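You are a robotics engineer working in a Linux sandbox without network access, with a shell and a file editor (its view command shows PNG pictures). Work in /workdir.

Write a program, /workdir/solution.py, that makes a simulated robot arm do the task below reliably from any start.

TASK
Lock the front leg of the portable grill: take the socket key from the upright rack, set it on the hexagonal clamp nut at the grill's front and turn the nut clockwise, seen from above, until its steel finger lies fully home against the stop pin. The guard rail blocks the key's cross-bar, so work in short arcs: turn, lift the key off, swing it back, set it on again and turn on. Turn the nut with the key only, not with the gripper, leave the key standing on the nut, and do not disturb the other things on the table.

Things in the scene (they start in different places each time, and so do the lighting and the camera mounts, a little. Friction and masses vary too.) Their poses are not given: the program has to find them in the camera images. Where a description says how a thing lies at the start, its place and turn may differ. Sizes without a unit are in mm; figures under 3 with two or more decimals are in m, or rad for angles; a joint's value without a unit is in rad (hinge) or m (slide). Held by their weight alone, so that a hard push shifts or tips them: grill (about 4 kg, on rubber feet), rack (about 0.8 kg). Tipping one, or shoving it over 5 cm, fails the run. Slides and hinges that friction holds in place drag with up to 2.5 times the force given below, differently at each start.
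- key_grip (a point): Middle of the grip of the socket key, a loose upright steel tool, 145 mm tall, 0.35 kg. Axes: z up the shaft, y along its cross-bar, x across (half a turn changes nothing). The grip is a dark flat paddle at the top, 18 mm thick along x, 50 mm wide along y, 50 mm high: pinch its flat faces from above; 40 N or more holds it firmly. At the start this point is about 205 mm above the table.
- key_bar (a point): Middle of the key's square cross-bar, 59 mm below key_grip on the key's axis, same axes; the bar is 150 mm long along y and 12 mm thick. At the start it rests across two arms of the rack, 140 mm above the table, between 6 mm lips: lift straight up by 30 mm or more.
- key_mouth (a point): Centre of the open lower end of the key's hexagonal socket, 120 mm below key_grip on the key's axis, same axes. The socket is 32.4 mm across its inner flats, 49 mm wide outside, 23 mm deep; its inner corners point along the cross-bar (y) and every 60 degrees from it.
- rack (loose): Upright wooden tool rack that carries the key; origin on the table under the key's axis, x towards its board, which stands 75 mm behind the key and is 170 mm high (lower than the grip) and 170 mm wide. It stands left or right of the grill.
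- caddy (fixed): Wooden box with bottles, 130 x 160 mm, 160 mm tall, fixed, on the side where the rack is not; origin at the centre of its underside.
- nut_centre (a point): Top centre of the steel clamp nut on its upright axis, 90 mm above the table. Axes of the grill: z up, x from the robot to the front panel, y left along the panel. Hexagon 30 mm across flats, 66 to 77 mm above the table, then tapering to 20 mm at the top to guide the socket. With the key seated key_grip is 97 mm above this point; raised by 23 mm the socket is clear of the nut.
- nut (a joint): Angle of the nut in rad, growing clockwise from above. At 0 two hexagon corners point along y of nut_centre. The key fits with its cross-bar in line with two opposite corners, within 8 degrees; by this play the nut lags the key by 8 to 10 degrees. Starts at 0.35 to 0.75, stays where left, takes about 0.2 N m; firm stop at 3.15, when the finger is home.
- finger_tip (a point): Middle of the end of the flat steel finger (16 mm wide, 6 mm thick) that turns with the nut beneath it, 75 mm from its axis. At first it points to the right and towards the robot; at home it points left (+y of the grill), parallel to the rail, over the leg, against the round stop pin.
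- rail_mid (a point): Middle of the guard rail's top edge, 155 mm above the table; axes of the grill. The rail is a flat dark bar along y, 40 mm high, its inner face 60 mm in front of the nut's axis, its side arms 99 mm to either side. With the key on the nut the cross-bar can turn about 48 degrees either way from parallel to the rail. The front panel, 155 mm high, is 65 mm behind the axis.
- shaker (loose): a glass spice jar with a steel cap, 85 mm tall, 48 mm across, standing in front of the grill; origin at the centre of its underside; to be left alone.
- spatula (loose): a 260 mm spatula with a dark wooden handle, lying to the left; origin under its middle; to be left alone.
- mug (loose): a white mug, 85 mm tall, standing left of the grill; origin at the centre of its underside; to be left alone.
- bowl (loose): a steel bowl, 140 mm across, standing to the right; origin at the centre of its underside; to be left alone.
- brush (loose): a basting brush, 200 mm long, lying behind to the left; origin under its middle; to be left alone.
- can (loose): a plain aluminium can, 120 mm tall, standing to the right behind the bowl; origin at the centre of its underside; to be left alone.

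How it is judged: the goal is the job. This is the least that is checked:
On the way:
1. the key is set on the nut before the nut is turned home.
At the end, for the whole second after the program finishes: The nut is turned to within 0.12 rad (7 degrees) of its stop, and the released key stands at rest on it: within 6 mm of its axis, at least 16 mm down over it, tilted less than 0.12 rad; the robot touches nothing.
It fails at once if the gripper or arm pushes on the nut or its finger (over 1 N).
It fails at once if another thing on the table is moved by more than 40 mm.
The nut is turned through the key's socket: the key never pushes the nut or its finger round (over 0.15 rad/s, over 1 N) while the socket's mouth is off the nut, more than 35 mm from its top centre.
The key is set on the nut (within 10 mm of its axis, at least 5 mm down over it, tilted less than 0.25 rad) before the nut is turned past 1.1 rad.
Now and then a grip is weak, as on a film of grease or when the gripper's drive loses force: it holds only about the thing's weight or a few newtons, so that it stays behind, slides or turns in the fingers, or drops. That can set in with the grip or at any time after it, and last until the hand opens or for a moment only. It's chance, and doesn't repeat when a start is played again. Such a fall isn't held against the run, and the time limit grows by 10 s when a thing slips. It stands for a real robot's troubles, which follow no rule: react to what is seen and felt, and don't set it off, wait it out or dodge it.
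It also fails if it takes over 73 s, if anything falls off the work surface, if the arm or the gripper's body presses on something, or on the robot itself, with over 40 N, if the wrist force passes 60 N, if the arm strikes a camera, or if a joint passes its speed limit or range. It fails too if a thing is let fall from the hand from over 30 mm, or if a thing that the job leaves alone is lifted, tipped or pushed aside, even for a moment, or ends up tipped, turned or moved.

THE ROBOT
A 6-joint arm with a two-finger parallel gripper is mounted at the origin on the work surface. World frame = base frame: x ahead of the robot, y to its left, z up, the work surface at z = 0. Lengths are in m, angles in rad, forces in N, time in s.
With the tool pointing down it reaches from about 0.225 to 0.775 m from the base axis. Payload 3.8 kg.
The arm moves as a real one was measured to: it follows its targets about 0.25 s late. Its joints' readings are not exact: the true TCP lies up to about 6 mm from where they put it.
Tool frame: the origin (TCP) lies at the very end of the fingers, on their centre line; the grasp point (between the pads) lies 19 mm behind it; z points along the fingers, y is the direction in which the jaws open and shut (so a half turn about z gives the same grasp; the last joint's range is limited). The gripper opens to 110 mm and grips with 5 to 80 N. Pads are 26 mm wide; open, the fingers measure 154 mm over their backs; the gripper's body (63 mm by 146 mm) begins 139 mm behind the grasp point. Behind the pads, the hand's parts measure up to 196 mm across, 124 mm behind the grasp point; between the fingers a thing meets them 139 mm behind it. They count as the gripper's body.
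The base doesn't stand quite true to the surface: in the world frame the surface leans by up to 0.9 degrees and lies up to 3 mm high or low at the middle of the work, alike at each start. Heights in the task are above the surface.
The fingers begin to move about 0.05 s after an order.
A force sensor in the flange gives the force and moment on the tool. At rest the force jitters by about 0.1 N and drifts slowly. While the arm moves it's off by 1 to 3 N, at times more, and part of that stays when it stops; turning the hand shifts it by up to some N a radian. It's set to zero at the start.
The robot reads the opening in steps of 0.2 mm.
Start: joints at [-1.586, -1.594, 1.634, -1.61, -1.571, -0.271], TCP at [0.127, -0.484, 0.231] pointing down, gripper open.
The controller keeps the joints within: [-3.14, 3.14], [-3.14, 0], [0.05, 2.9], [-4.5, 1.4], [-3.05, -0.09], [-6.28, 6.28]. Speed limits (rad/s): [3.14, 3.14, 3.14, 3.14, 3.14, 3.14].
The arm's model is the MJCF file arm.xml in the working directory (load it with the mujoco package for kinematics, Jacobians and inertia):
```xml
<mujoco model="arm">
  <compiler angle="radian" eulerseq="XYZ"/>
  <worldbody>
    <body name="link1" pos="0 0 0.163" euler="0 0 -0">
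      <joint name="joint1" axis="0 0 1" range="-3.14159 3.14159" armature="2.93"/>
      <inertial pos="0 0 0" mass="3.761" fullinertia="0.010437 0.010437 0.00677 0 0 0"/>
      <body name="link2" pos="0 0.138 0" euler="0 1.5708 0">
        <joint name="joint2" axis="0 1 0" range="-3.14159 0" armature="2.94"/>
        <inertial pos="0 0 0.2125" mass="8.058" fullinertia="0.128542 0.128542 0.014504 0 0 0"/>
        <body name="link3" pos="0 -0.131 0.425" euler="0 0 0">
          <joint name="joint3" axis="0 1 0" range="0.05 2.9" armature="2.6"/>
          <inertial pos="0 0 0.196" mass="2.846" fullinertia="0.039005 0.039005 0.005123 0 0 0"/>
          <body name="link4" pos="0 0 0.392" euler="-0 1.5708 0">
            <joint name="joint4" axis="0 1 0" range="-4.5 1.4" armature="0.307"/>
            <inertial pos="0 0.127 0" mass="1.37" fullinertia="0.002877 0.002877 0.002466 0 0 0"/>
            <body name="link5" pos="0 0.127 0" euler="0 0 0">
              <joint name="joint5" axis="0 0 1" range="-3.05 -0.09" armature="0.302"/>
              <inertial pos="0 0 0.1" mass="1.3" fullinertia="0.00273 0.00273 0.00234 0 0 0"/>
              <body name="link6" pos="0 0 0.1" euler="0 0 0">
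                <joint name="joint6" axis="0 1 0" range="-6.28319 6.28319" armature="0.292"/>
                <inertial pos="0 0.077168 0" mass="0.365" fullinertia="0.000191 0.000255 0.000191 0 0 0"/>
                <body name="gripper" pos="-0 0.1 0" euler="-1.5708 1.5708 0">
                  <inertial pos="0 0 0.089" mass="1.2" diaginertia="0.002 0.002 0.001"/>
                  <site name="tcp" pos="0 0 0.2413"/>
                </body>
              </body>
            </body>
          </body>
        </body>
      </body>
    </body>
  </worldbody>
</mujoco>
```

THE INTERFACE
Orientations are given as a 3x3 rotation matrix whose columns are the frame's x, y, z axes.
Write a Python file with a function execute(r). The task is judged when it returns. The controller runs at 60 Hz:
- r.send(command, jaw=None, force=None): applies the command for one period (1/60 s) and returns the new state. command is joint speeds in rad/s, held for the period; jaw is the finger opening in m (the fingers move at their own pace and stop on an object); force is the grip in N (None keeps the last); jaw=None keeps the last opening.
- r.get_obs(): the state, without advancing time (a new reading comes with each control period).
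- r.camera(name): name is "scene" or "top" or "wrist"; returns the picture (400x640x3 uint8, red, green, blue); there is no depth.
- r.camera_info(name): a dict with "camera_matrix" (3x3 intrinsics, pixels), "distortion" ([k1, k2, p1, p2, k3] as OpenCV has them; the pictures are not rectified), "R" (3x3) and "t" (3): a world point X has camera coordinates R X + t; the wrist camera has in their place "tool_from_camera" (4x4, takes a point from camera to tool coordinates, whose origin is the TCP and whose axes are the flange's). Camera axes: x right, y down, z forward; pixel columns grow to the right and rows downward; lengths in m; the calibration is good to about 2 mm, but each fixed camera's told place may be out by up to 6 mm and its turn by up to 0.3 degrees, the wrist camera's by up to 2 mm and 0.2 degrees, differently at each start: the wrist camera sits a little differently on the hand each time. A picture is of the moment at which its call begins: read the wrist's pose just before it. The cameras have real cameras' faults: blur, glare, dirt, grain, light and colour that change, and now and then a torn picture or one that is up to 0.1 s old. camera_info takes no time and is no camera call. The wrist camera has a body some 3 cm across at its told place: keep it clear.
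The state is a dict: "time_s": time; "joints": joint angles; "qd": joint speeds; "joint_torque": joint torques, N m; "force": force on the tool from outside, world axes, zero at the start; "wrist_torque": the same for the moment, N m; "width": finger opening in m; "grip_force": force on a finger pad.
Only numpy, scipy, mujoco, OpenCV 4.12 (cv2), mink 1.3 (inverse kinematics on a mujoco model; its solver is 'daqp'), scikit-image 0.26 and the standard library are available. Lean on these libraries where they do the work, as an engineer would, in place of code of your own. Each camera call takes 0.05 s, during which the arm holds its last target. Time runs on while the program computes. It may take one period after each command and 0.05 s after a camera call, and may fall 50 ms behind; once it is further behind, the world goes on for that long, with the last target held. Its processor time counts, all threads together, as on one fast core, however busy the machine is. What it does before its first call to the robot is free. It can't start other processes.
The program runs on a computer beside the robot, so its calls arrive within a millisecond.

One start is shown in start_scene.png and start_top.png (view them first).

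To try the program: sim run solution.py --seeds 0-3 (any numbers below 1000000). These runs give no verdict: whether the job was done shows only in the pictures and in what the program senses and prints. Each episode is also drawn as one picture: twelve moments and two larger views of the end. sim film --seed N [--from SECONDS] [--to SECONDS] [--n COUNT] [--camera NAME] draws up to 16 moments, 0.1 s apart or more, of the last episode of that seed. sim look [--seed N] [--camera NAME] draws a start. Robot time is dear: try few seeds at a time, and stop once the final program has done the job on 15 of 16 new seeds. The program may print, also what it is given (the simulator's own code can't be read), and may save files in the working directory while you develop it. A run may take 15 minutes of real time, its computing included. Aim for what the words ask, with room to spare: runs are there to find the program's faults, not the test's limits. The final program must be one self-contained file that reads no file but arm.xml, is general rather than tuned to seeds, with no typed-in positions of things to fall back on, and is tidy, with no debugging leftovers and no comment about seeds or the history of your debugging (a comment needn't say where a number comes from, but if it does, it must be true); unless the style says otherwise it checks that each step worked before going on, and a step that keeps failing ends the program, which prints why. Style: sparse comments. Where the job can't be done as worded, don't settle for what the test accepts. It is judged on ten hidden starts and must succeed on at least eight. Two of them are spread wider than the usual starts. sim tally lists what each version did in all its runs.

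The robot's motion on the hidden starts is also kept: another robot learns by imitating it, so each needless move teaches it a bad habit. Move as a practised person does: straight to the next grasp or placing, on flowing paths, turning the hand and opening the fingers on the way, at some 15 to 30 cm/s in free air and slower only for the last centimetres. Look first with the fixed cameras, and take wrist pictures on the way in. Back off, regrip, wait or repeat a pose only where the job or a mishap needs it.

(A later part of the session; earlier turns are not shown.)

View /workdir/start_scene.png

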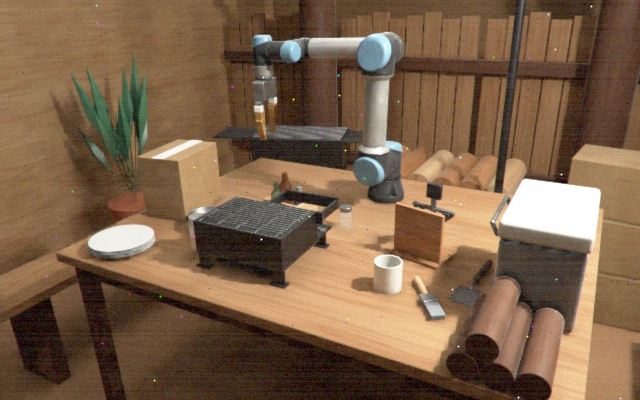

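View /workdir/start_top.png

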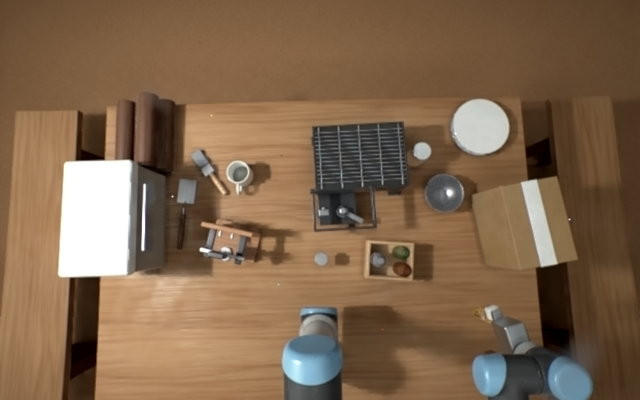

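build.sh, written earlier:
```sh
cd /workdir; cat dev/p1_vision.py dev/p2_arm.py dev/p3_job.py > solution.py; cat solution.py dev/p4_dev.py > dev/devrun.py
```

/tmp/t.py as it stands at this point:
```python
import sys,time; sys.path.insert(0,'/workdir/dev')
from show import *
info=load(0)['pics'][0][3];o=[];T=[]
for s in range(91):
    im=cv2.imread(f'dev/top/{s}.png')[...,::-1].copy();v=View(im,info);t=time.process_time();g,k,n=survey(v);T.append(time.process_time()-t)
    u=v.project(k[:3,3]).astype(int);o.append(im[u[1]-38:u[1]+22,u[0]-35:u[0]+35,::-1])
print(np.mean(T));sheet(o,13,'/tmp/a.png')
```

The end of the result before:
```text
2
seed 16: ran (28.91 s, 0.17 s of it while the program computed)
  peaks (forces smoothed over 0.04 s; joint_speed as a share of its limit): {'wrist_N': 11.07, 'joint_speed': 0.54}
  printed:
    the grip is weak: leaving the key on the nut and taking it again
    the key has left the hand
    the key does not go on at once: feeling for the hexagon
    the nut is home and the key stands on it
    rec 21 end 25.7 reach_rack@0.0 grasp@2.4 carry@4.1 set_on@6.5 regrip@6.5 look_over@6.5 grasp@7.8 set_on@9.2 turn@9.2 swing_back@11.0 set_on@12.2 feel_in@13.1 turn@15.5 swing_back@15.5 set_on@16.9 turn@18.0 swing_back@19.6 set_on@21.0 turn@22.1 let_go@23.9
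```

```bash
cd /workdir; awk 'length>120{print FILENAME": "FNR": "length}' solution.py; wc -l solution.py; sed -n 95,130p solution.py; sed -n 225,470p solution.py
```

```text
solution.py: 112: 123
solution.py: 113: 134
887 solution.py
                    rows += [np.r_[a + (b - a) * (n + 0.5) / count, along, face1, face2, bright] for n in range(count)]
        rows = np.array(rows).reshape(-1, 13)
        self.points, self.along, self.face1, self.face2 = np.split(rows[:, :12], 4, axis=1)
        self.bright = rows[:, 12] > 0
        self.planes = np.vstack(planes)
        self.starts = np.cumsum([0] + [len(p) for p in planes[:-1]])

    def hides(self, points, eye, margin):
        normal, offset = self.planes[:, :3], self.planes[:, 3:] - margin
        height, rate = normal @ points.T + offset, normal @ (eye - points).T
        t = -height / np.where(np.abs(rate) < 1e-9, 1e-9, rate)
        enter = np.maximum.reduceat(np.where(rate <= -1e-9, t, 0), self.starts)
        leave = np.minimum.reduceat(np.where(rate > -1e-9, t, 1), self.starts)
        return (np.maximum(enter, 0) < leave).any(0)


JAW = Shape([(np.vstack([box(0, 2, -11, 11, 0, 1), box(0, 35, -13, 13, 80, 81), box(0, 45, -14, 14, 125, 130)]), 0, 0)])
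KEY_PARTS = [(box(-8.4, 8.4, -24.3, 24.3, -22, 22.5), (1.2, 3, 10), 0), (box(-5.7, 5.7, -75, 75, -65, -53), (1, 4, 20), 0),
             (box(-7, 7, -24.5, -20, 19, 20), (1.2, 20, 20), 0), (drum(22.5, -120, -88), (4, 4, 15), 0), (drum(8, -88, -25, 6), 0, 0)]
KEY = Shape(KEY_PARTS)
RACKED_KEY = Shape(KEY_PARTS + [(box(-22, 75, y - 9, y + 9, -77, -65), 7, 0) for y in (-52, 52)]
                   + [(box(75, 87, -85, 85, -195, -35), (14, 14, 40), 0)])
HUB = drum(21.5, -33, -24)
GRILL_PARTS = [(box(-66.3, -60, -102, 102, 25, 65), 9, 0), (box(-66, 65, 96, 102, 25, 65), 9, 0),
               (box(-66, 65, -102, -96, 25, 65), 9, 0), (box(65, 285, -217, 88, -38, 65), 14, 0),
               (box(-43, 65, -50, 84, -41, -34), 9, 0), (HUB, 12, 1)]
GRILL_PARTS += [(box(70, 280, y - 1.9, y + 1.9, 66.5, 67.5), 25, 1) for y in 67.1 - 66.65 * np.arange(5)]
GRILL = Shape(GRILL_PARTS)
GRATED_GRILL = Shape(GRILL_PARTS + [(box(x - 1.8, x + 1.8, -213, 83, 72.3, 73.3), 50, 1)
                                    for x in 88.4 + 13.94 * np.arange(8)])
FINGER = Shape([(box(-8, 8, -79, -20, -32, -26), 3, 1), (HUB, 0, 0)])

# Seen from above: rectangles (x0, x1, y0, y1 in mm, greyness, darkness); the first is the table around.
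GRILL_PATTERN = [(-90, 300, -240, 125, 0, 0), (65, 285, -218, 87, 1, 0.7), (-66, 65, -102, 102, 0.7, 0.8),
                 (-60, 55, -96, -50, 0.1, 0.3), (-55, 65, -50, 85, 1, 0.9), (-60, -55, -96, 96, 0.3, 0.3)]
RACK_PATTERN = [(-35, 100, -95, 95, 0, 0), (-18, 75, 41, 61, 0.9, 0.7), (-18, 75, -61, -41, 0.9, 0.7),
            a, b, c = left[rows, best], mid[rows, best], right[rows, best]
            error = best - 5 + np.clip(0.5 * (a - c) / np.minimum(a - 2 * b + c, -1e-6), -0.5, 0.5)
            pull, step = stiffness * gap(pose, start), np.zeros(6)
            for _ in range(4):
                weight = (peaks[rows, best] > 0) * b / (1 + ((error - jacobian @ step) / (0.5 * window)) ** 2) ** 2
                weighted = jacobian.T * weight
                step = np.linalg.solve(weighted @ jacobian + np.diag(stiffness), weighted @ error + pull)
            pose = nudged(pose, step)
        return pose, float(np.mean((np.abs(error - jacobian @ step) < 1.2) & (b > 0.2)))


CELL = 0.003
AREA = np.stack(np.meshgrid(np.arange(0.03, 1.10, CELL), np.arange(-0.66, 0.66, CELL), indexing="ij"), -1)


def plan_view(view, height):
    """Greyness and darkness, relative to the wooden table, mapped onto a level plane."""
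    rgb = view.colours(view.project(np.dstack([AREA, np.full(AREA.shape[:2], height)])))
    log = np.log(cv2.GaussianBlur(rgb, (0, 0), 0.7) + 8)
    warmth, light = log[..., 0] - log[..., 2], log[..., 0]
    wood, grey = np.percentile(warmth[::4, ::4], [60, 5])
    plan = np.dstack([(wood - warmth) / (wood - grey), np.median(light[::4, ::4]) - light])
    return np.clip(plan, -0.3, 1).astype(np.float32)


def matches(plan, pattern, yaws, count):
    """The best few distinct places of a pattern in a plan view, as (score, x, y, yaw)."""
    image, found = cv2.pyrDown(plan), []
    for yaw in yaws:
        corners = moved(frame(yaw=yaw), box(*pattern[0][:4], 0, 0) * MM)
        low, high = corners.min(0), corners.max(0)
        x, y = np.meshgrid(np.arange(low[0], high[0], CELL), np.arange(low[1], high[1], CELL), indexing="ij")
        u, v = (np.cos(yaw) * x + np.sin(yaw) * y) / MM, (np.cos(yaw) * y - np.sin(yaw) * x) / MM
        template = np.zeros(x.shape + (2,), np.float32)
        for x0, x1, y0, y1, *value in pattern:
            template[(u > x0) & (u < x1) & (v > y0) & (v < y1)] = value
        scores = cv2.matchTemplate(image, cv2.pyrDown(template), cv2.TM_CCOEFF_NORMED)
        for _ in range(min(count, 5)):
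            i, j = np.unravel_index(scores.argmax(), scores.shape)
            found.append((scores[i, j], *(AREA[2 * i, 2 * j] - low[:2]), yaw))
            scores[max(i - 8, 0):i + 9, max(j - 8, 0):j + 9] = -1
    best = []
    for match in sorted(found, reverse=True):
        if all(np.hypot(match[1] - b[1], match[2] - b[2]) > 0.04 for b in best):
            best.append(match)
    return best[:count]


def survey(view):
    """Poses of the grill and the racked key and the nut's angle from the top camera, or None."""
    plan = plan_view(view, 0.15)
    likeness, x, y, yaw = matches(plan, GRILL_PATTERN, span(0.6, 13), 1)[0]
    grill = frame((x, y, 0.09), yaw)
    for reach, turn in ((0.03, 0.16), (0.016, 0.08), (0.007, 0.03)):
        grill, _ = view.search(GRILL, grill, x=span(reach, 17), y=span(reach, 17), yaw=span(turn, 11))
    finger, _ = view.search(FINGER, grill @ frame(yaw=-0.55), [(GRILL, grill)], yaw=span(0.45, 31))
    body = moved(grill, np.array([0.11, -0.04, 0]))
    places = [(score, x, y, yaw) for score, x, y, yaw in matches(plan, RACK_PATTERN, span(1.1, 19), 16)
              if 0.22 < np.hypot(x, y) < 0.8 and np.hypot(x - body[0], y - body[1]) > 0.18]
    keys = []
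    for score, x, y, yaw in places[:7]:
        key = frame((x, y, 0.2), yaw)
        for reach, turn in ((0.014, 0.15), (0.006, 0.06)):
            key, fit = view.search(RACKED_KEY, key, x=span(reach, 13), y=span(reach, 13), yaw=span(turn, 9))
        keys.append((score + 2 * fit, key))
    score, key = max(keys, key=lambda k: k[0], default=(0, None))
    if likeness < 0.5 or score < 1.0:
        return None
    return grill, key, yaw_of(grill) - yaw_of(finger)


def standing_key(view, guess, shape, reach, turn):
    """Pose of the upright key near a guess, or None."""
    key, _ = max((view.search(shape, guess @ frame(yaw=yaw), x=span(reach, 19), y=span(reach, 19), yaw=span(0.12, 7))
                  for yaw in np.unique([-turn, 0, turn])), key=lambda fit: fit[1])
    key, _ = view.search(shape, key, x=span(0.003, 7), y=span(0.005, 11), z=span(0.016, 9), yaw=span(0.03, 3))
    key, found = view.refine(KEY, key, [0.005, 0.005, 0.004, 0.005, 0.005, 0.05])
    return key if found > 0.4 else None


def gripped_key(view, guess):
    """Pose of the key in the hand just after the jaws have centred it."""
    key, _ = view.search(KEY, guess, x=span(0.005, 21), y=span(0.004, 17))
    key, _ = view.refine(KEY, key, [0.003, 0.0003, 0.0004, 0.002, 0.002, 0.002])
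    return np.linalg.inv(view.hand) @ key


def slipped_key(view, held):
    """The key's new pose in the hand if it has clearly slid or turned between the pads, else None."""
    guess = view.hand @ held
    guess, score = view.search(KEY, guess, x=span(0.0015, 7), y=span(0.0015, 5), z=span(0.003, 5), roll=span(0.015, 3))
    key, _ = max((view.search(KEY, raised(guess, -drop), y=span(0.006, 13), z=span(0.006, 7), roll=span(0.18, 19))
                  for drop in (0, 0.013, 0.026, 0.039)), key=lambda fit: fit[1])
    key, rival = view.search(KEY, key, x=span(0.0015, 7), y=span(0.0015, 5), z=span(0.003, 5), roll=span(0.015, 3))
    change = gap(view.hand @ held, key)
    if rival > 1.065 * score and (np.linalg.norm(change[1:3]) > 0.005 or abs(change[3]) > 3 * DEG):
        return np.linalg.inv(view.hand) @ key
    return None


def grill_pose(view, guess, others, reach):
    grill, _ = view.search(GRILL, guess, others, x=span(reach, 19), y=span(reach, 19), yaw=span(0.06, 7))
    grill, _ = view.search(GRILL, grill, others, x=span(0.004, 7), y=span(0.004, 7), z=span(0.016, 9),
                           yaw=span(0.015, 3))
    grill, found = view.refine(GRATED_GRILL, grill, [0.01, 0.01, 0.005, 0.005, 0.005, 0.1], others)
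    return grill if found > 0.5 else None


def nut_angle(view, grill, others, low, high):
    """Angle of the nut's finger between two bounds, or None if it is not seen."""
    others = [*others, (GRILL, grill)]
    guesses = np.linspace(low + 0.1, high - 0.1, int((high - low) / 0.2) + 1)
    finger, _ = max((view.search(FINGER, grill @ frame(yaw=-a), others, yaw=span(0.1, 11)) for a in guesses),
                    key=lambda fit: fit[1])
    finger, found = view.refine(FINGER, finger, [1e-5] * 5 + [0.1], others)
    if found < 0.6 or len(view.outline(FINGER, finger, others)) < 20:
        return None
    return low + wrapped(yaw_of(grill) - yaw_of(finger) - low)


# ---------------------------------------------------------------- motion

def coordinates(pose):
    return np.r_[pose[:3, 3], Rotation.from_matrix(pose[:3, :3]).as_euler("ZYX")]


def pose_at(c):
    pose = frame(c[:3])
    pose[:3, :3] = Rotation.from_euler("ZYX", c[3:]).as_matrix()
    return pose


class Stroke:
    """A displacement at steady speed between two smooth ramps. Strokes that overlap add up."""

    def __init__(self, change, bow, cruise, ramp):
        self.change, self.bow, self.cruise, self.ramp, self.age = change, bow, max(cruise, ramp), ramp, 0.0

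    def left(self):
        return self.cruise + self.ramp - self.age

    def offset(self):
        done = 0.0
        for t, sign in ((self.age, 1), (self.age - self.cruise, -1)):
            u = min(max(t / self.ramp, 0), 1)
            done += sign * (self.ramp * (u ** 3 - u ** 4 / 2) + max(t - self.ramp, 0)) / self.cruise
        return self.change * done + self.bow * 4 * done * (1 - done)


class Arm:
    MAX_JOINT_SPEED = 2.2
    BASE_CLEARANCE = 0.32
    SENSOR_TO_MOUTH = 0.34

    def __init__(self, robot):
        self.model = mujoco.MjModel.from_xml_path("arm.xml")
        self.data = mujoco.MjData(self.model)
        self.robot = robot
        self.wrenches, self.zero = deque(maxlen=12), np.zeros(6)
        self.read(robot.get_obs())
        self.target = np.array(self.state["joints"])
        self.base, self.strokes = coordinates(self.hand), []
        self.jaw = self.force = None

    def kinematics(self, joints):
        self.data.qpos[:] = joints
        mujoco.mj_kinematics(self.model, self.data)
        tool = frame(self.data.site_xpos[0])
        tool[:3, :3] = self.data.site_xmat[0].reshape(3, 3)
        return tool @ TOOL_AXES

    def read(self, state):
        self.state, self.hand = state, self.kinematics(state["joints"])
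        self.wrenches.append(np.r_[state["force"], state["wrist_torque"]])

    def tick(self):
        for stroke in self.strokes:
            stroke.age += DT
        self.base = self.base + sum(s.change for s in self.strokes if s.left() <= 0)
        self.strokes = [s for s in self.strokes if s.left() > 0]
        wanted = self.aimed()
        joints, jacobian = self.target.copy(), np.zeros((6, 6))
        for _ in range(2):
            pose = self.kinematics(joints)
            mujoco.mj_comPos(self.model, self.data)
            mujoco.mj_jacSite(self.model, self.data, jacobian[:3], jacobian[3:], 0)
            error = np.r_[(wanted - pose)[:3, 3], Rotation.from_matrix(wanted[:3, :3] @ pose[:3, :3].T).as_rotvec()]
            joints += np.linalg.solve(jacobian.T @ jacobian + 1e-5 * np.eye(6), jacobian.T @ error)
        speeds = (np.clip(joints, *(self.model.jnt_range + [0.02, -0.02]).T) - self.target) / DT
        speeds /= max(1, np.abs(speeds).max() / self.MAX_JOINT_SPEED)
        self.target += speeds * DT
        self.read(self.robot.send(speeds, jaw=self.jaw, force=self.force))

    def aimed(self):
        return pose_at(self.base + sum(s.offset() for s in self.strokes))

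    def goal(self):
        return pose_at(self.base + sum(s.change for s in self.strokes))

    def move(self, pose, speed=0.28, turn=1.3, ramp=0.35):
        """Start a stroke that takes the hand on from its present goal to the pose."""
        start, end = coordinates(self.goal()), coordinates(pose)
        change = end - start
        change[3:] = wrapped(change[3:])
        length, bow, middle = np.linalg.norm(change[:3]), np.zeros(6), (start + end)[:2] / 2
        if length > 0.2:
            bow[:2] = middle * max(self.BASE_CLEARANCE / np.linalg.norm(middle) - 1, 0)
        stroke = Stroke(change, bow, max(length / speed, np.linalg.norm(change[3:]) / turn), ramp)
        self.strokes.append(stroke)
        return stroke

    def shift(self, velocity, spin=0.0):
        self.base = self.base + np.r_[velocity, spin, 0, 0] * DT

    def freeze(self):
        self.base, self.strokes = coordinates(self.aimed()), []

    def halt(self):
        """Stop where the hand is now, taking back what the target has run ahead."""
        self.base, self.strokes = coordinates(self.hand), []
        self.wait(3 * DT)

    def until(self, done, timeout=6.0):
        for _ in range(round(timeout / DT)):
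            if done():
                return True
            self.tick()
        return done()

    def wait(self, seconds):
        self.until(lambda: False, seconds)

    def near(self, distance=0.0015, angle=1 * DEG):
        rest = gap(self.hand, self.goal())
        return np.linalg.norm(rest[:3]) < distance and np.linalg.norm(rest[3:]) < angle

    def over(self, pose, distance):
        return np.hypot(*(self.hand - pose)[:2, 3]) < distance

    def tare(self):
        self.zero = np.mean(self.wrenches, axis=0)

    def load(self):
        """Force at the key's mouth and moment about the upright. The moments give the side forces best."""
        w = np.mean(list(self.wrenches)[-2:], axis=0) - self.zero
        return np.array([-w[4] / self.SENSOR_TO_MOUTH, w[3] / self.SENSOR_TO_MOUTH, w[2], w[5]])
```

```bash
cd /workdir; python - <<'E' || exit 1
s=open('dev/p1_vision.py').read()
a=s.index('KEY_PARTS = '); b=s.index('# Seen from above')
s=s[:a]+'''KEY_PARTS = [(box(-8.4, 8.4, -24.3, 24.3, -22, 22.5), (1.2, 3, 10), 0),  # paddle
             (box(-7, 7, -24.5, -20, 19, 20), (1.2, 20, 20), 0),  # its bevel that faces the wrist camera
             (box(-5.7, 5.7, -75, 75, -65, -53), (1, 4, 20), 0),  # cross-bar
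             (drum(22.5, -120, -88), (4, 4, 15), 0), (drum(8, -88, -25, 6), 0, 0)]  # socket, shaft
KEY = Shape(KEY_PARTS)
RACKED_KEY = Shape(KEY_PARTS + [(box(-22, 75, y - 9, y + 9, -77, -65), 7, 0) for y in (-52, 52)]
                   + [(box(75, 87, -85, 85, -195, -35), (14, 14, 40), 0)])
HUB = drum(21.5, -33, -24)
RAILS = [box(-66.3, -60, -102, 102, 25, 65), box(-66, 65, 96, 102, 25, 65), box(-66, 65, -102, -96, 25, 65)]
BODY, PLATE = box(65, 285, -217, 88, -38, 65), box(-43, 65, -50, 84, -41, -34)
CROSS_RODS = [box(70, 280, y - 1.9, y + 1.9, 66.5, 67.5) for y in 67.1 - 66.65 * np.arange(5)]
GRATE_RODS = [box(x - 1.8, x + 1.8, -213, 83, 72.3, 73.3) for x in 88.4 + 13.94 * np.arange(8)]
GRILL_PARTS = ([(rail, 9, 0) for rail in RAILS] + [(BODY, 14, 0), (PLATE, 9, 0), (HUB, 12, 1)]
               + [(rod, 25, 1) for rod in CROSS_RODS])
GRILL = Shape(GRILL_PARTS)
GRATED_GRILL = Shape(GRILL_PARTS + [(rod, 50, 1) for rod in GRATE_RODS])
FINGER = Shape([(box(-8, 8, -79, -20, -32, -26), 3, 1), (HUB, 0, 0)])

'''+s[b:]
open('dev/p1_vision.py','w').write(s)
E
sh dev/build.sh; sim run solution.py --seeds 1000-1003
```

```text
seed 1000: ran (21.24 s, 0.23 s of it while the program computed)
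  peaks (forces smoothed over 0.04 s; joint_speed as a share of its limit): {'wrist_N': 10.9, 'joint_speed': 0.54}
  printed:
    the nut is home and the key stands on it
seed 1001: ran (20.97 s, 0.24 s of it while the program computed)
  peaks (forces smoothed over 0.04 s; joint_speed as a share of its limit): {'wrist_N': 12.1, 'joint_speed': 0.54}
  printed:
    the nut is home and the key stands on it
seed 1002: ran (22.33 s, 0.23 s of it while the program computed)
  peaks (forces smoothed over 0.04 s; joint_speed as a share of its limit): {'wrist_N': 15.68, 'joint_speed': 0.54}
  printed:
    the nut is home and the key stands on it
seed 1003: ran (20.87 s, 0.23 s of it while the program computed)
  peaks (forces smoothed over 0.04 s; joint_speed as a share of its limit): {'wrist_N': 11.79, 'joint_speed': 0.54}
  printed:
    the nut is home and the key stands on it
seed 1000 drawn, picture: /workdir/pics/film_28_1000.png
seed 1001 drawn, picture: /workdir/pics/film_28_1001.png
seed 1002 drawn, picture: /workdir/pics/film_28_1002.png
seed 1003 drawn, picture: /workdir/pics/film_28_1003.png
4 run
```

View /workdir/pics/film_28_1002.png

```bash
cd /workdir; sim run solution.py --seeds 1004-1009
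```

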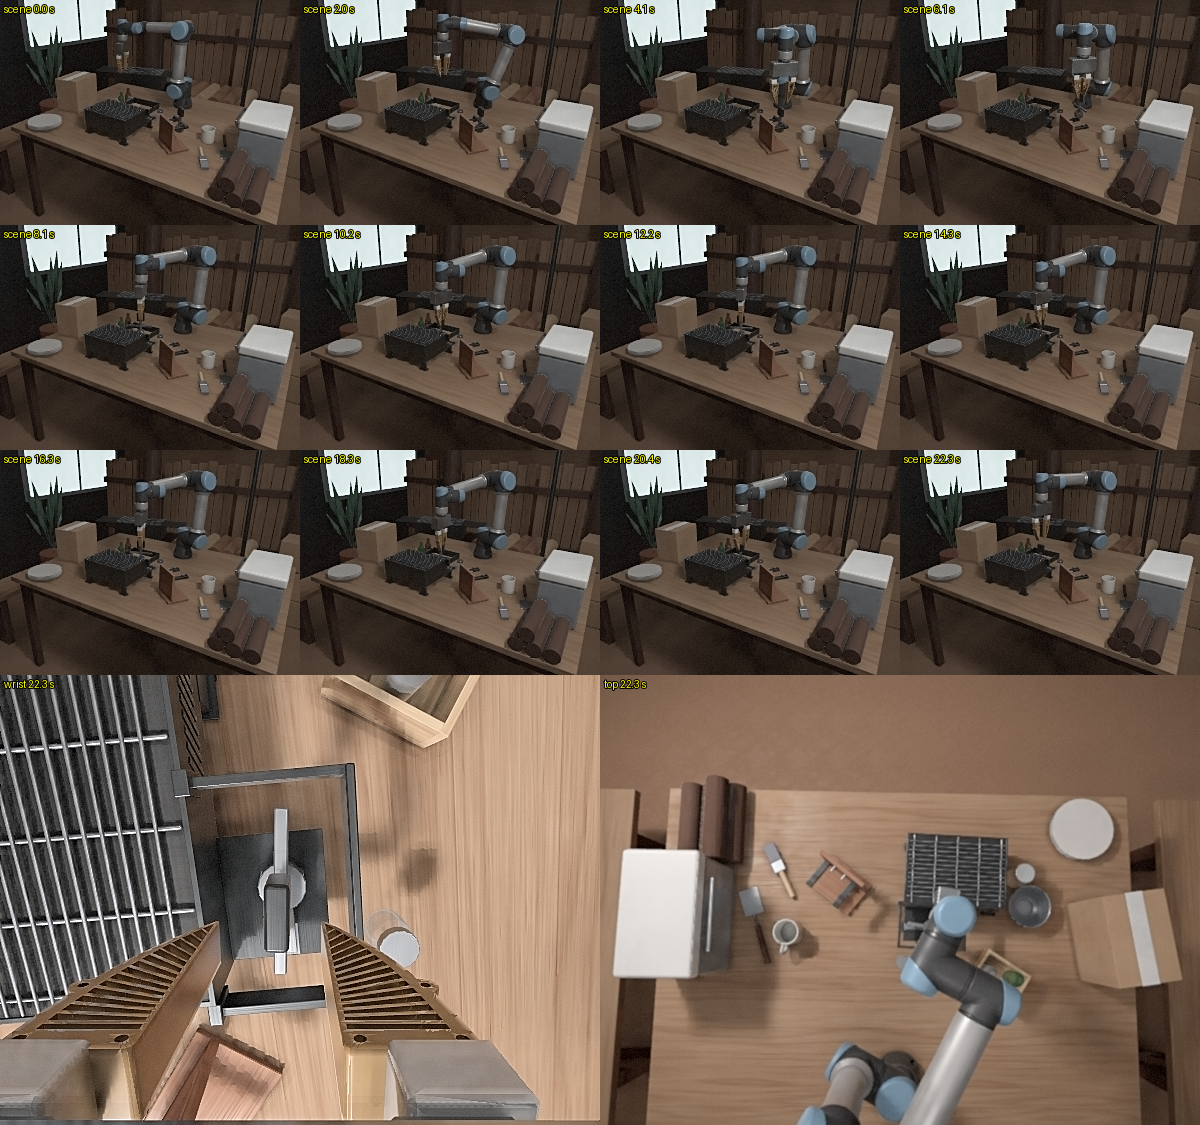

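```text
seed 1004: ran (22.22 s, 0.23 s of it while the program computed)
  peaks (forces smoothed over 0.04 s; joint_speed as a share of its limit): {'wrist_N': 15.93, 'joint_speed': 0.54}
  printed:
    the nut is home and the key stands on it
seed 1005: ran (22.78 s, 0.23 s of it while the program computed)
  peaks (forces smoothed over 0.04 s; joint_speed as a share of its limit): {'wrist_N': 11.77, 'joint_speed': 0.54}
  printed:
    the nut is home and the key stands on it
seed 1006: ran (20.97 s, 0.24 s of it while the program computed)
  peaks (forces smoothed over 0.04 s; joint_speed as a share of its limit): {'wrist_N': 10.46, 'joint_speed': 0.54}
  printed:
    the nut is home and the key stands on it
seed 1007: ran (22.69 s, 0.23 s of it while the program computed)
  peaks (forces smoothed over 0.04 s; joint_speed as a share of its limit): {'wrist_N': 11.6, 'joint_speed': 0.54}
  printed:
    the nut is home and the key stands on it
seed 1008: ran (22.51 s, 0.23 s of it while the program computed)
  peaks (forces smoothed over 0.04 s; joint_speed as a share of its limit): {'wrist_N': 13.11, 'joint_speed': 0.54}
  printed:
    the nut is home and the key stands on it
seed 1009: ran (23.42 s, 0.22 s of it while the program computed)
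  peaks (forces smoothed over 0.04 s; joint_speed as a share of its limit): {'wrist_N': 14.37, 'joint_speed': 0.54}
  printed:
    the grip is weak: leaving the key on the nut and taking it again
    the nut is home and the key stands on it
seed 1004 drawn, picture: /workdir/pics/film_34_1004.png
seed 1005 drawn, picture: /workdir/pics/film_34_1005.png
seed 1006 drawn, picture: /workdir/pics/film_34_1006.png
seed 1007 drawn, picture: /workdir/pics/film_34_1007.png
seed 1008 drawn, picture: /workdir/pics/film_34_1008.png
seed 1009 drawn, picture: /workdir/pics/film_34_1009.png
6 run
```

```bash
cd /workdir; sim run solution.py --seeds 1010-1015 | grep -v drawn; python - <<'E'
import cv2,glob,numpy as np
o=[]
for s in range(1000,1016):
    a=cv2.imread(glob.glob(f'pics/film_*_{s}.png')[0]);c=cv2.resize(a[745:1025,170:390],None,fx=1.7,fy=1.7,interpolation=cv2.INTER_CUBIC);cv2.putText(c,str(s),(5,22),0,.7,(255,0,255),2);o.append(c)
cv2.imwrite('/tmp/a.png',np.vstack([np.hstack(o[i:i+4]) for i in range(0,16,4)]))
E
sim tally | tail -30
```

View /tmp/a.png

```text
seed 1010: ran (24.18 s, 0.23 s of it while the program computed)
  peaks (forces smoothed over 0.04 s; joint_speed as a share of its limit): {'wrist_N': 10.92, 'joint_speed': 0.54}
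  printed:
    the grip is weak: leaving the key in the rack and taking it again
    the nut is home and the key stands on it
seed 1011: ran (22.44 s, 0.23 s of it while the program computed)
  peaks (forces smoothed over 0.04 s; joint_speed as a share of its limit): {'wrist_N': 11.05, 'joint_speed': 0.54}
  printed:
    the nut is home and the key stands on it
seed 1012: ran (22.95 s, 0.23 s of it while the program computed)
  peaks (forces smoothed over 0.04 s; joint_speed as a share of its limit): {'wrist_N': 10.51, 'joint_speed': 0.54}
  printed:
    the nut is home and the key stands on it
seed 1013: ran (20.9 s, 0.22 s of it while the program computed)
  peaks (forces smoothed over 0.04 s; joint_speed as a share of its limit): {'wrist_N': 10.58, 'joint_speed': 0.54}
  printed:
    the nut is home and the key stands on it
seed 1014: ran (23.03 s, 0.18 s of it while the program computed)
  peaks (forces smoothed over 0.04 s; joint_speed as a share of its limit): {'wrist_N': 9.75, 'joint_speed': 0.55}
  printed:
    the nut is home and the key stands on it
seed 1015: ran (20.8 s, 0.22 s of it while the program computed)
  peaks (forces smoothed over 0.04 s; joint_speed as a share of its limit): {'wrist_N': 10.36, 'joint_speed': 0.54}
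  printed:
    the nut is home and the key stands on it
6 run
versions 1-4: 7 runs
version 5, dev/devrun.py: 6 runs, on seeds 5-6,9,11-12,17; peak wrist force 11 N, highest fall 0 mm, largest shift of a thing to be left alone 0 mm
version 6, dev/inj_a.py: 1 runs, on seeds 7; peak wrist force 12 N, highest fall 0 mm, largest shift of a thing to be left alone 0 mm
version 7, dev/inj_b.py: 1 runs, on seeds 8; peak wrist force 11 N, highest fall 0 mm, largest shift of a thing to be left alone 0 mm
version 8, dev/inj_c.py: 1 runs, on seeds 10; peak wrist force 8 N, highest fall 154 mm, largest shift of a thing to be left alone 0 mm
version 9, dev/inj_d.py: 1 runs, on seeds 14; peak wrist force 9 N, highest fall 100 mm, largest shift of a thing to be left alone 14 mm
version 10, dev/inj_e.py: 1 runs, on seeds 15; peak wrist force 8 N, highest fall 61 mm, largest shift of a thing to be left alone 0 mm
version 11, dev/inj_f.py: 1 runs, on seeds 16; peak wrist force 8 N, highest fall 32 mm, largest shift of a thing to be left alone 0 mm
version 12, dev/inj_f.py: 2 runs, on seeds 16; peak wrist force 55 N, highest fall 0 mm, largest shift of a thing to be left alone 0 mm
version 13, dev/inj_g.py: 1 runs, on seeds 18; peak wrist force 12 N, highest fall 32 mm, largest shift of a thing to be left alone 0 mm
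version 14, dev/inj_g.py: 1 runs, on seeds 19; peak wrist force 35 N, highest fall 2 mm, largest shift of a thing to be left alone 0 mm
version 15, dev/inj_f.py: 1 runs, on seeds 16; peak wrist force 11 N, highest fall 31 mm, largest shift of a thing to be left alone 0 mm
version 16, solution.py as it stands: 16 runs, on seeds 1000-1015; peak wrist force 16 N, highest fall 0 mm, largest shift of a thing to be left alone 0 mm
```

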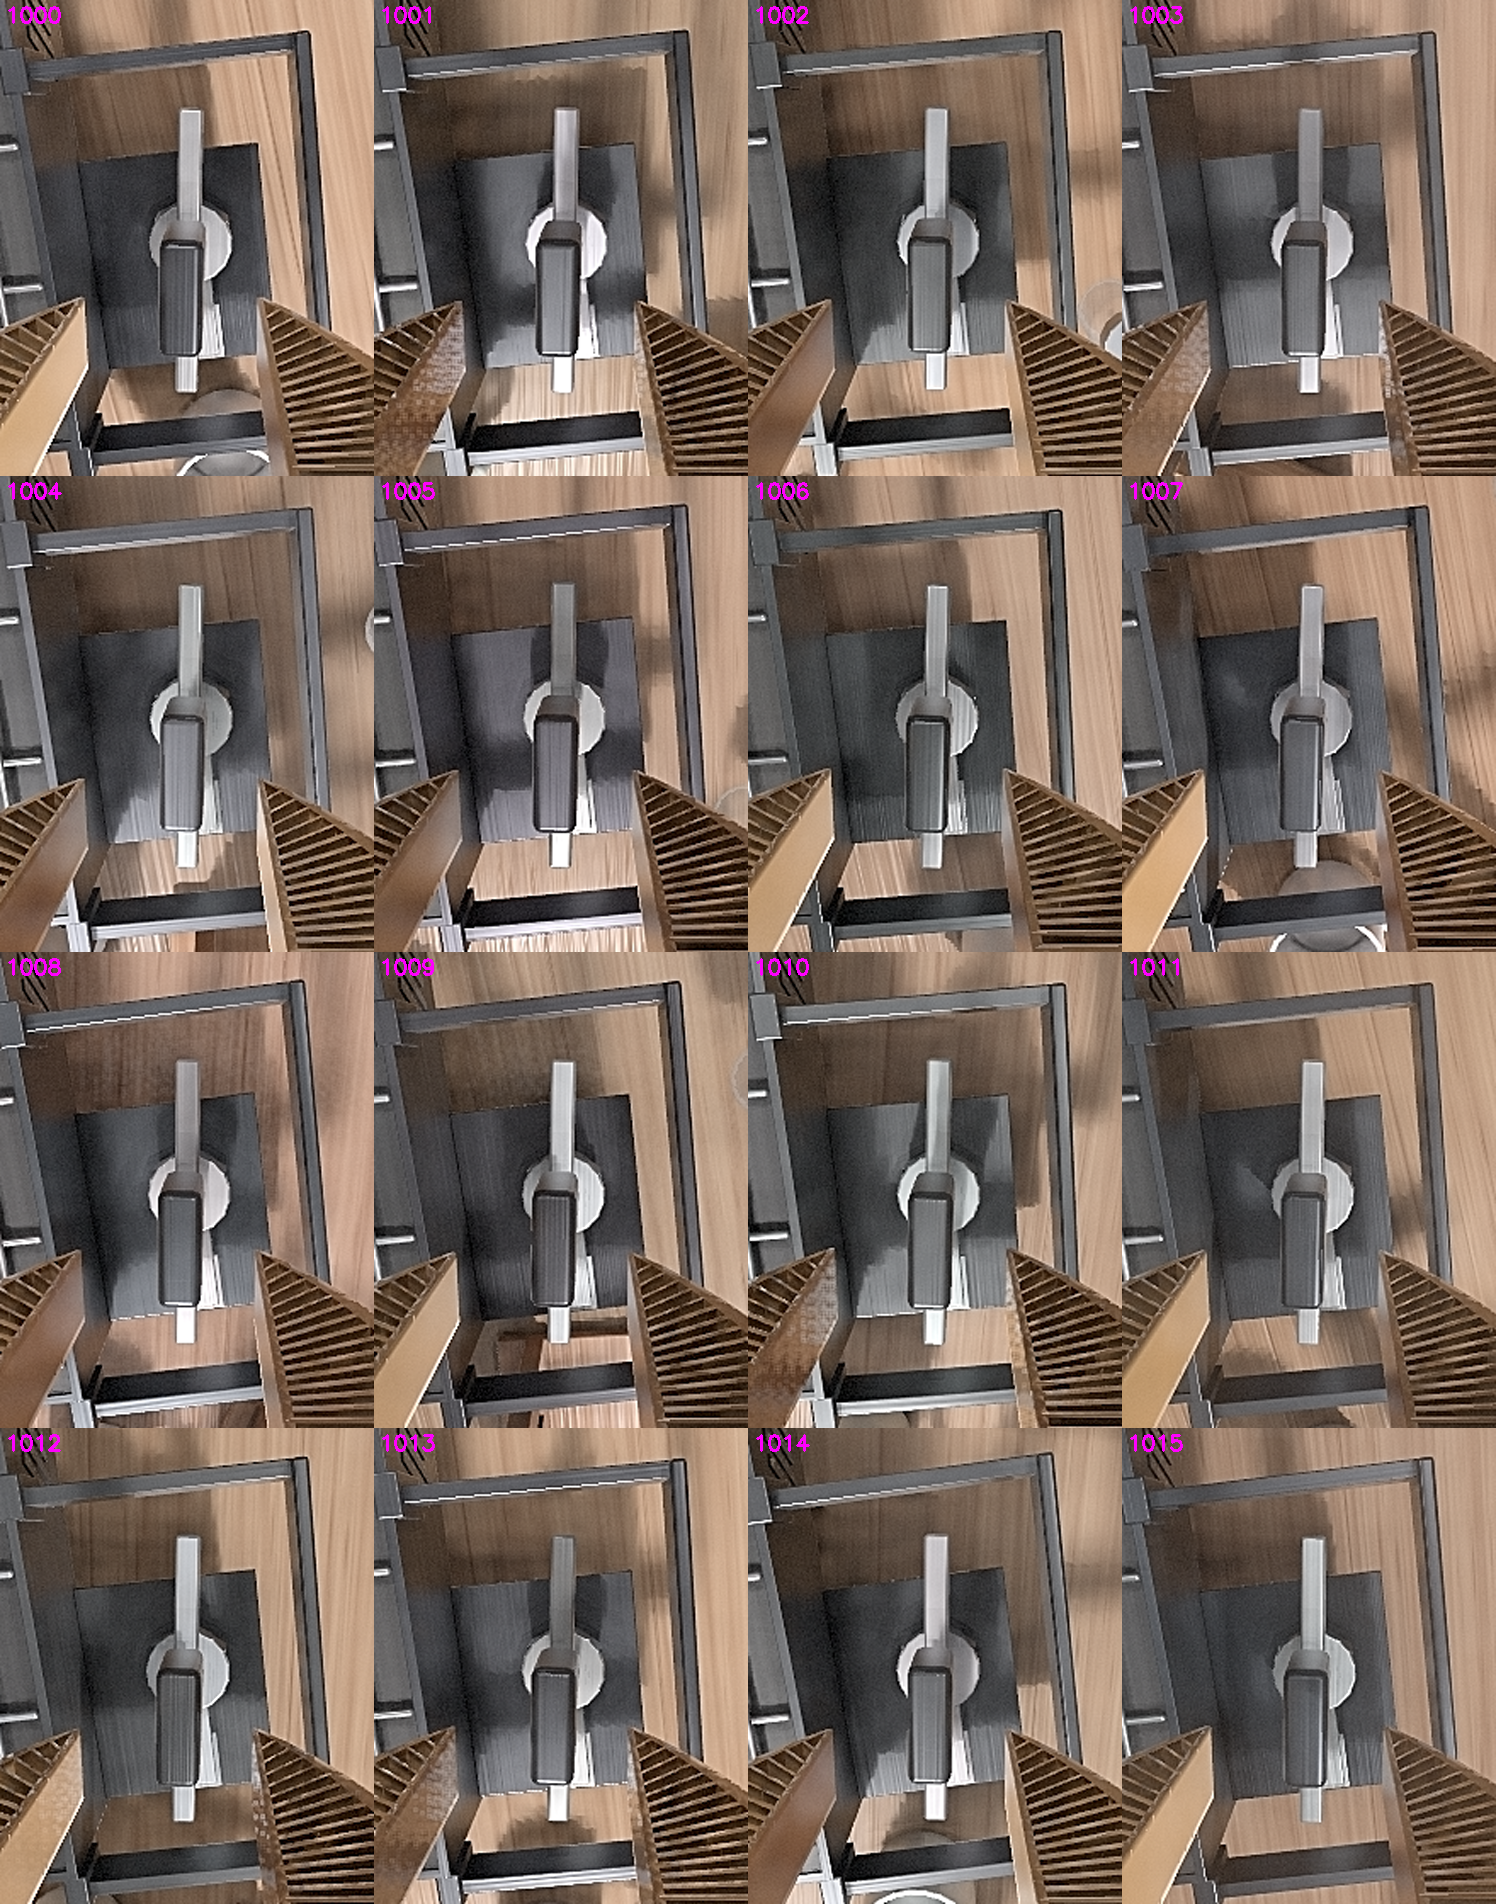

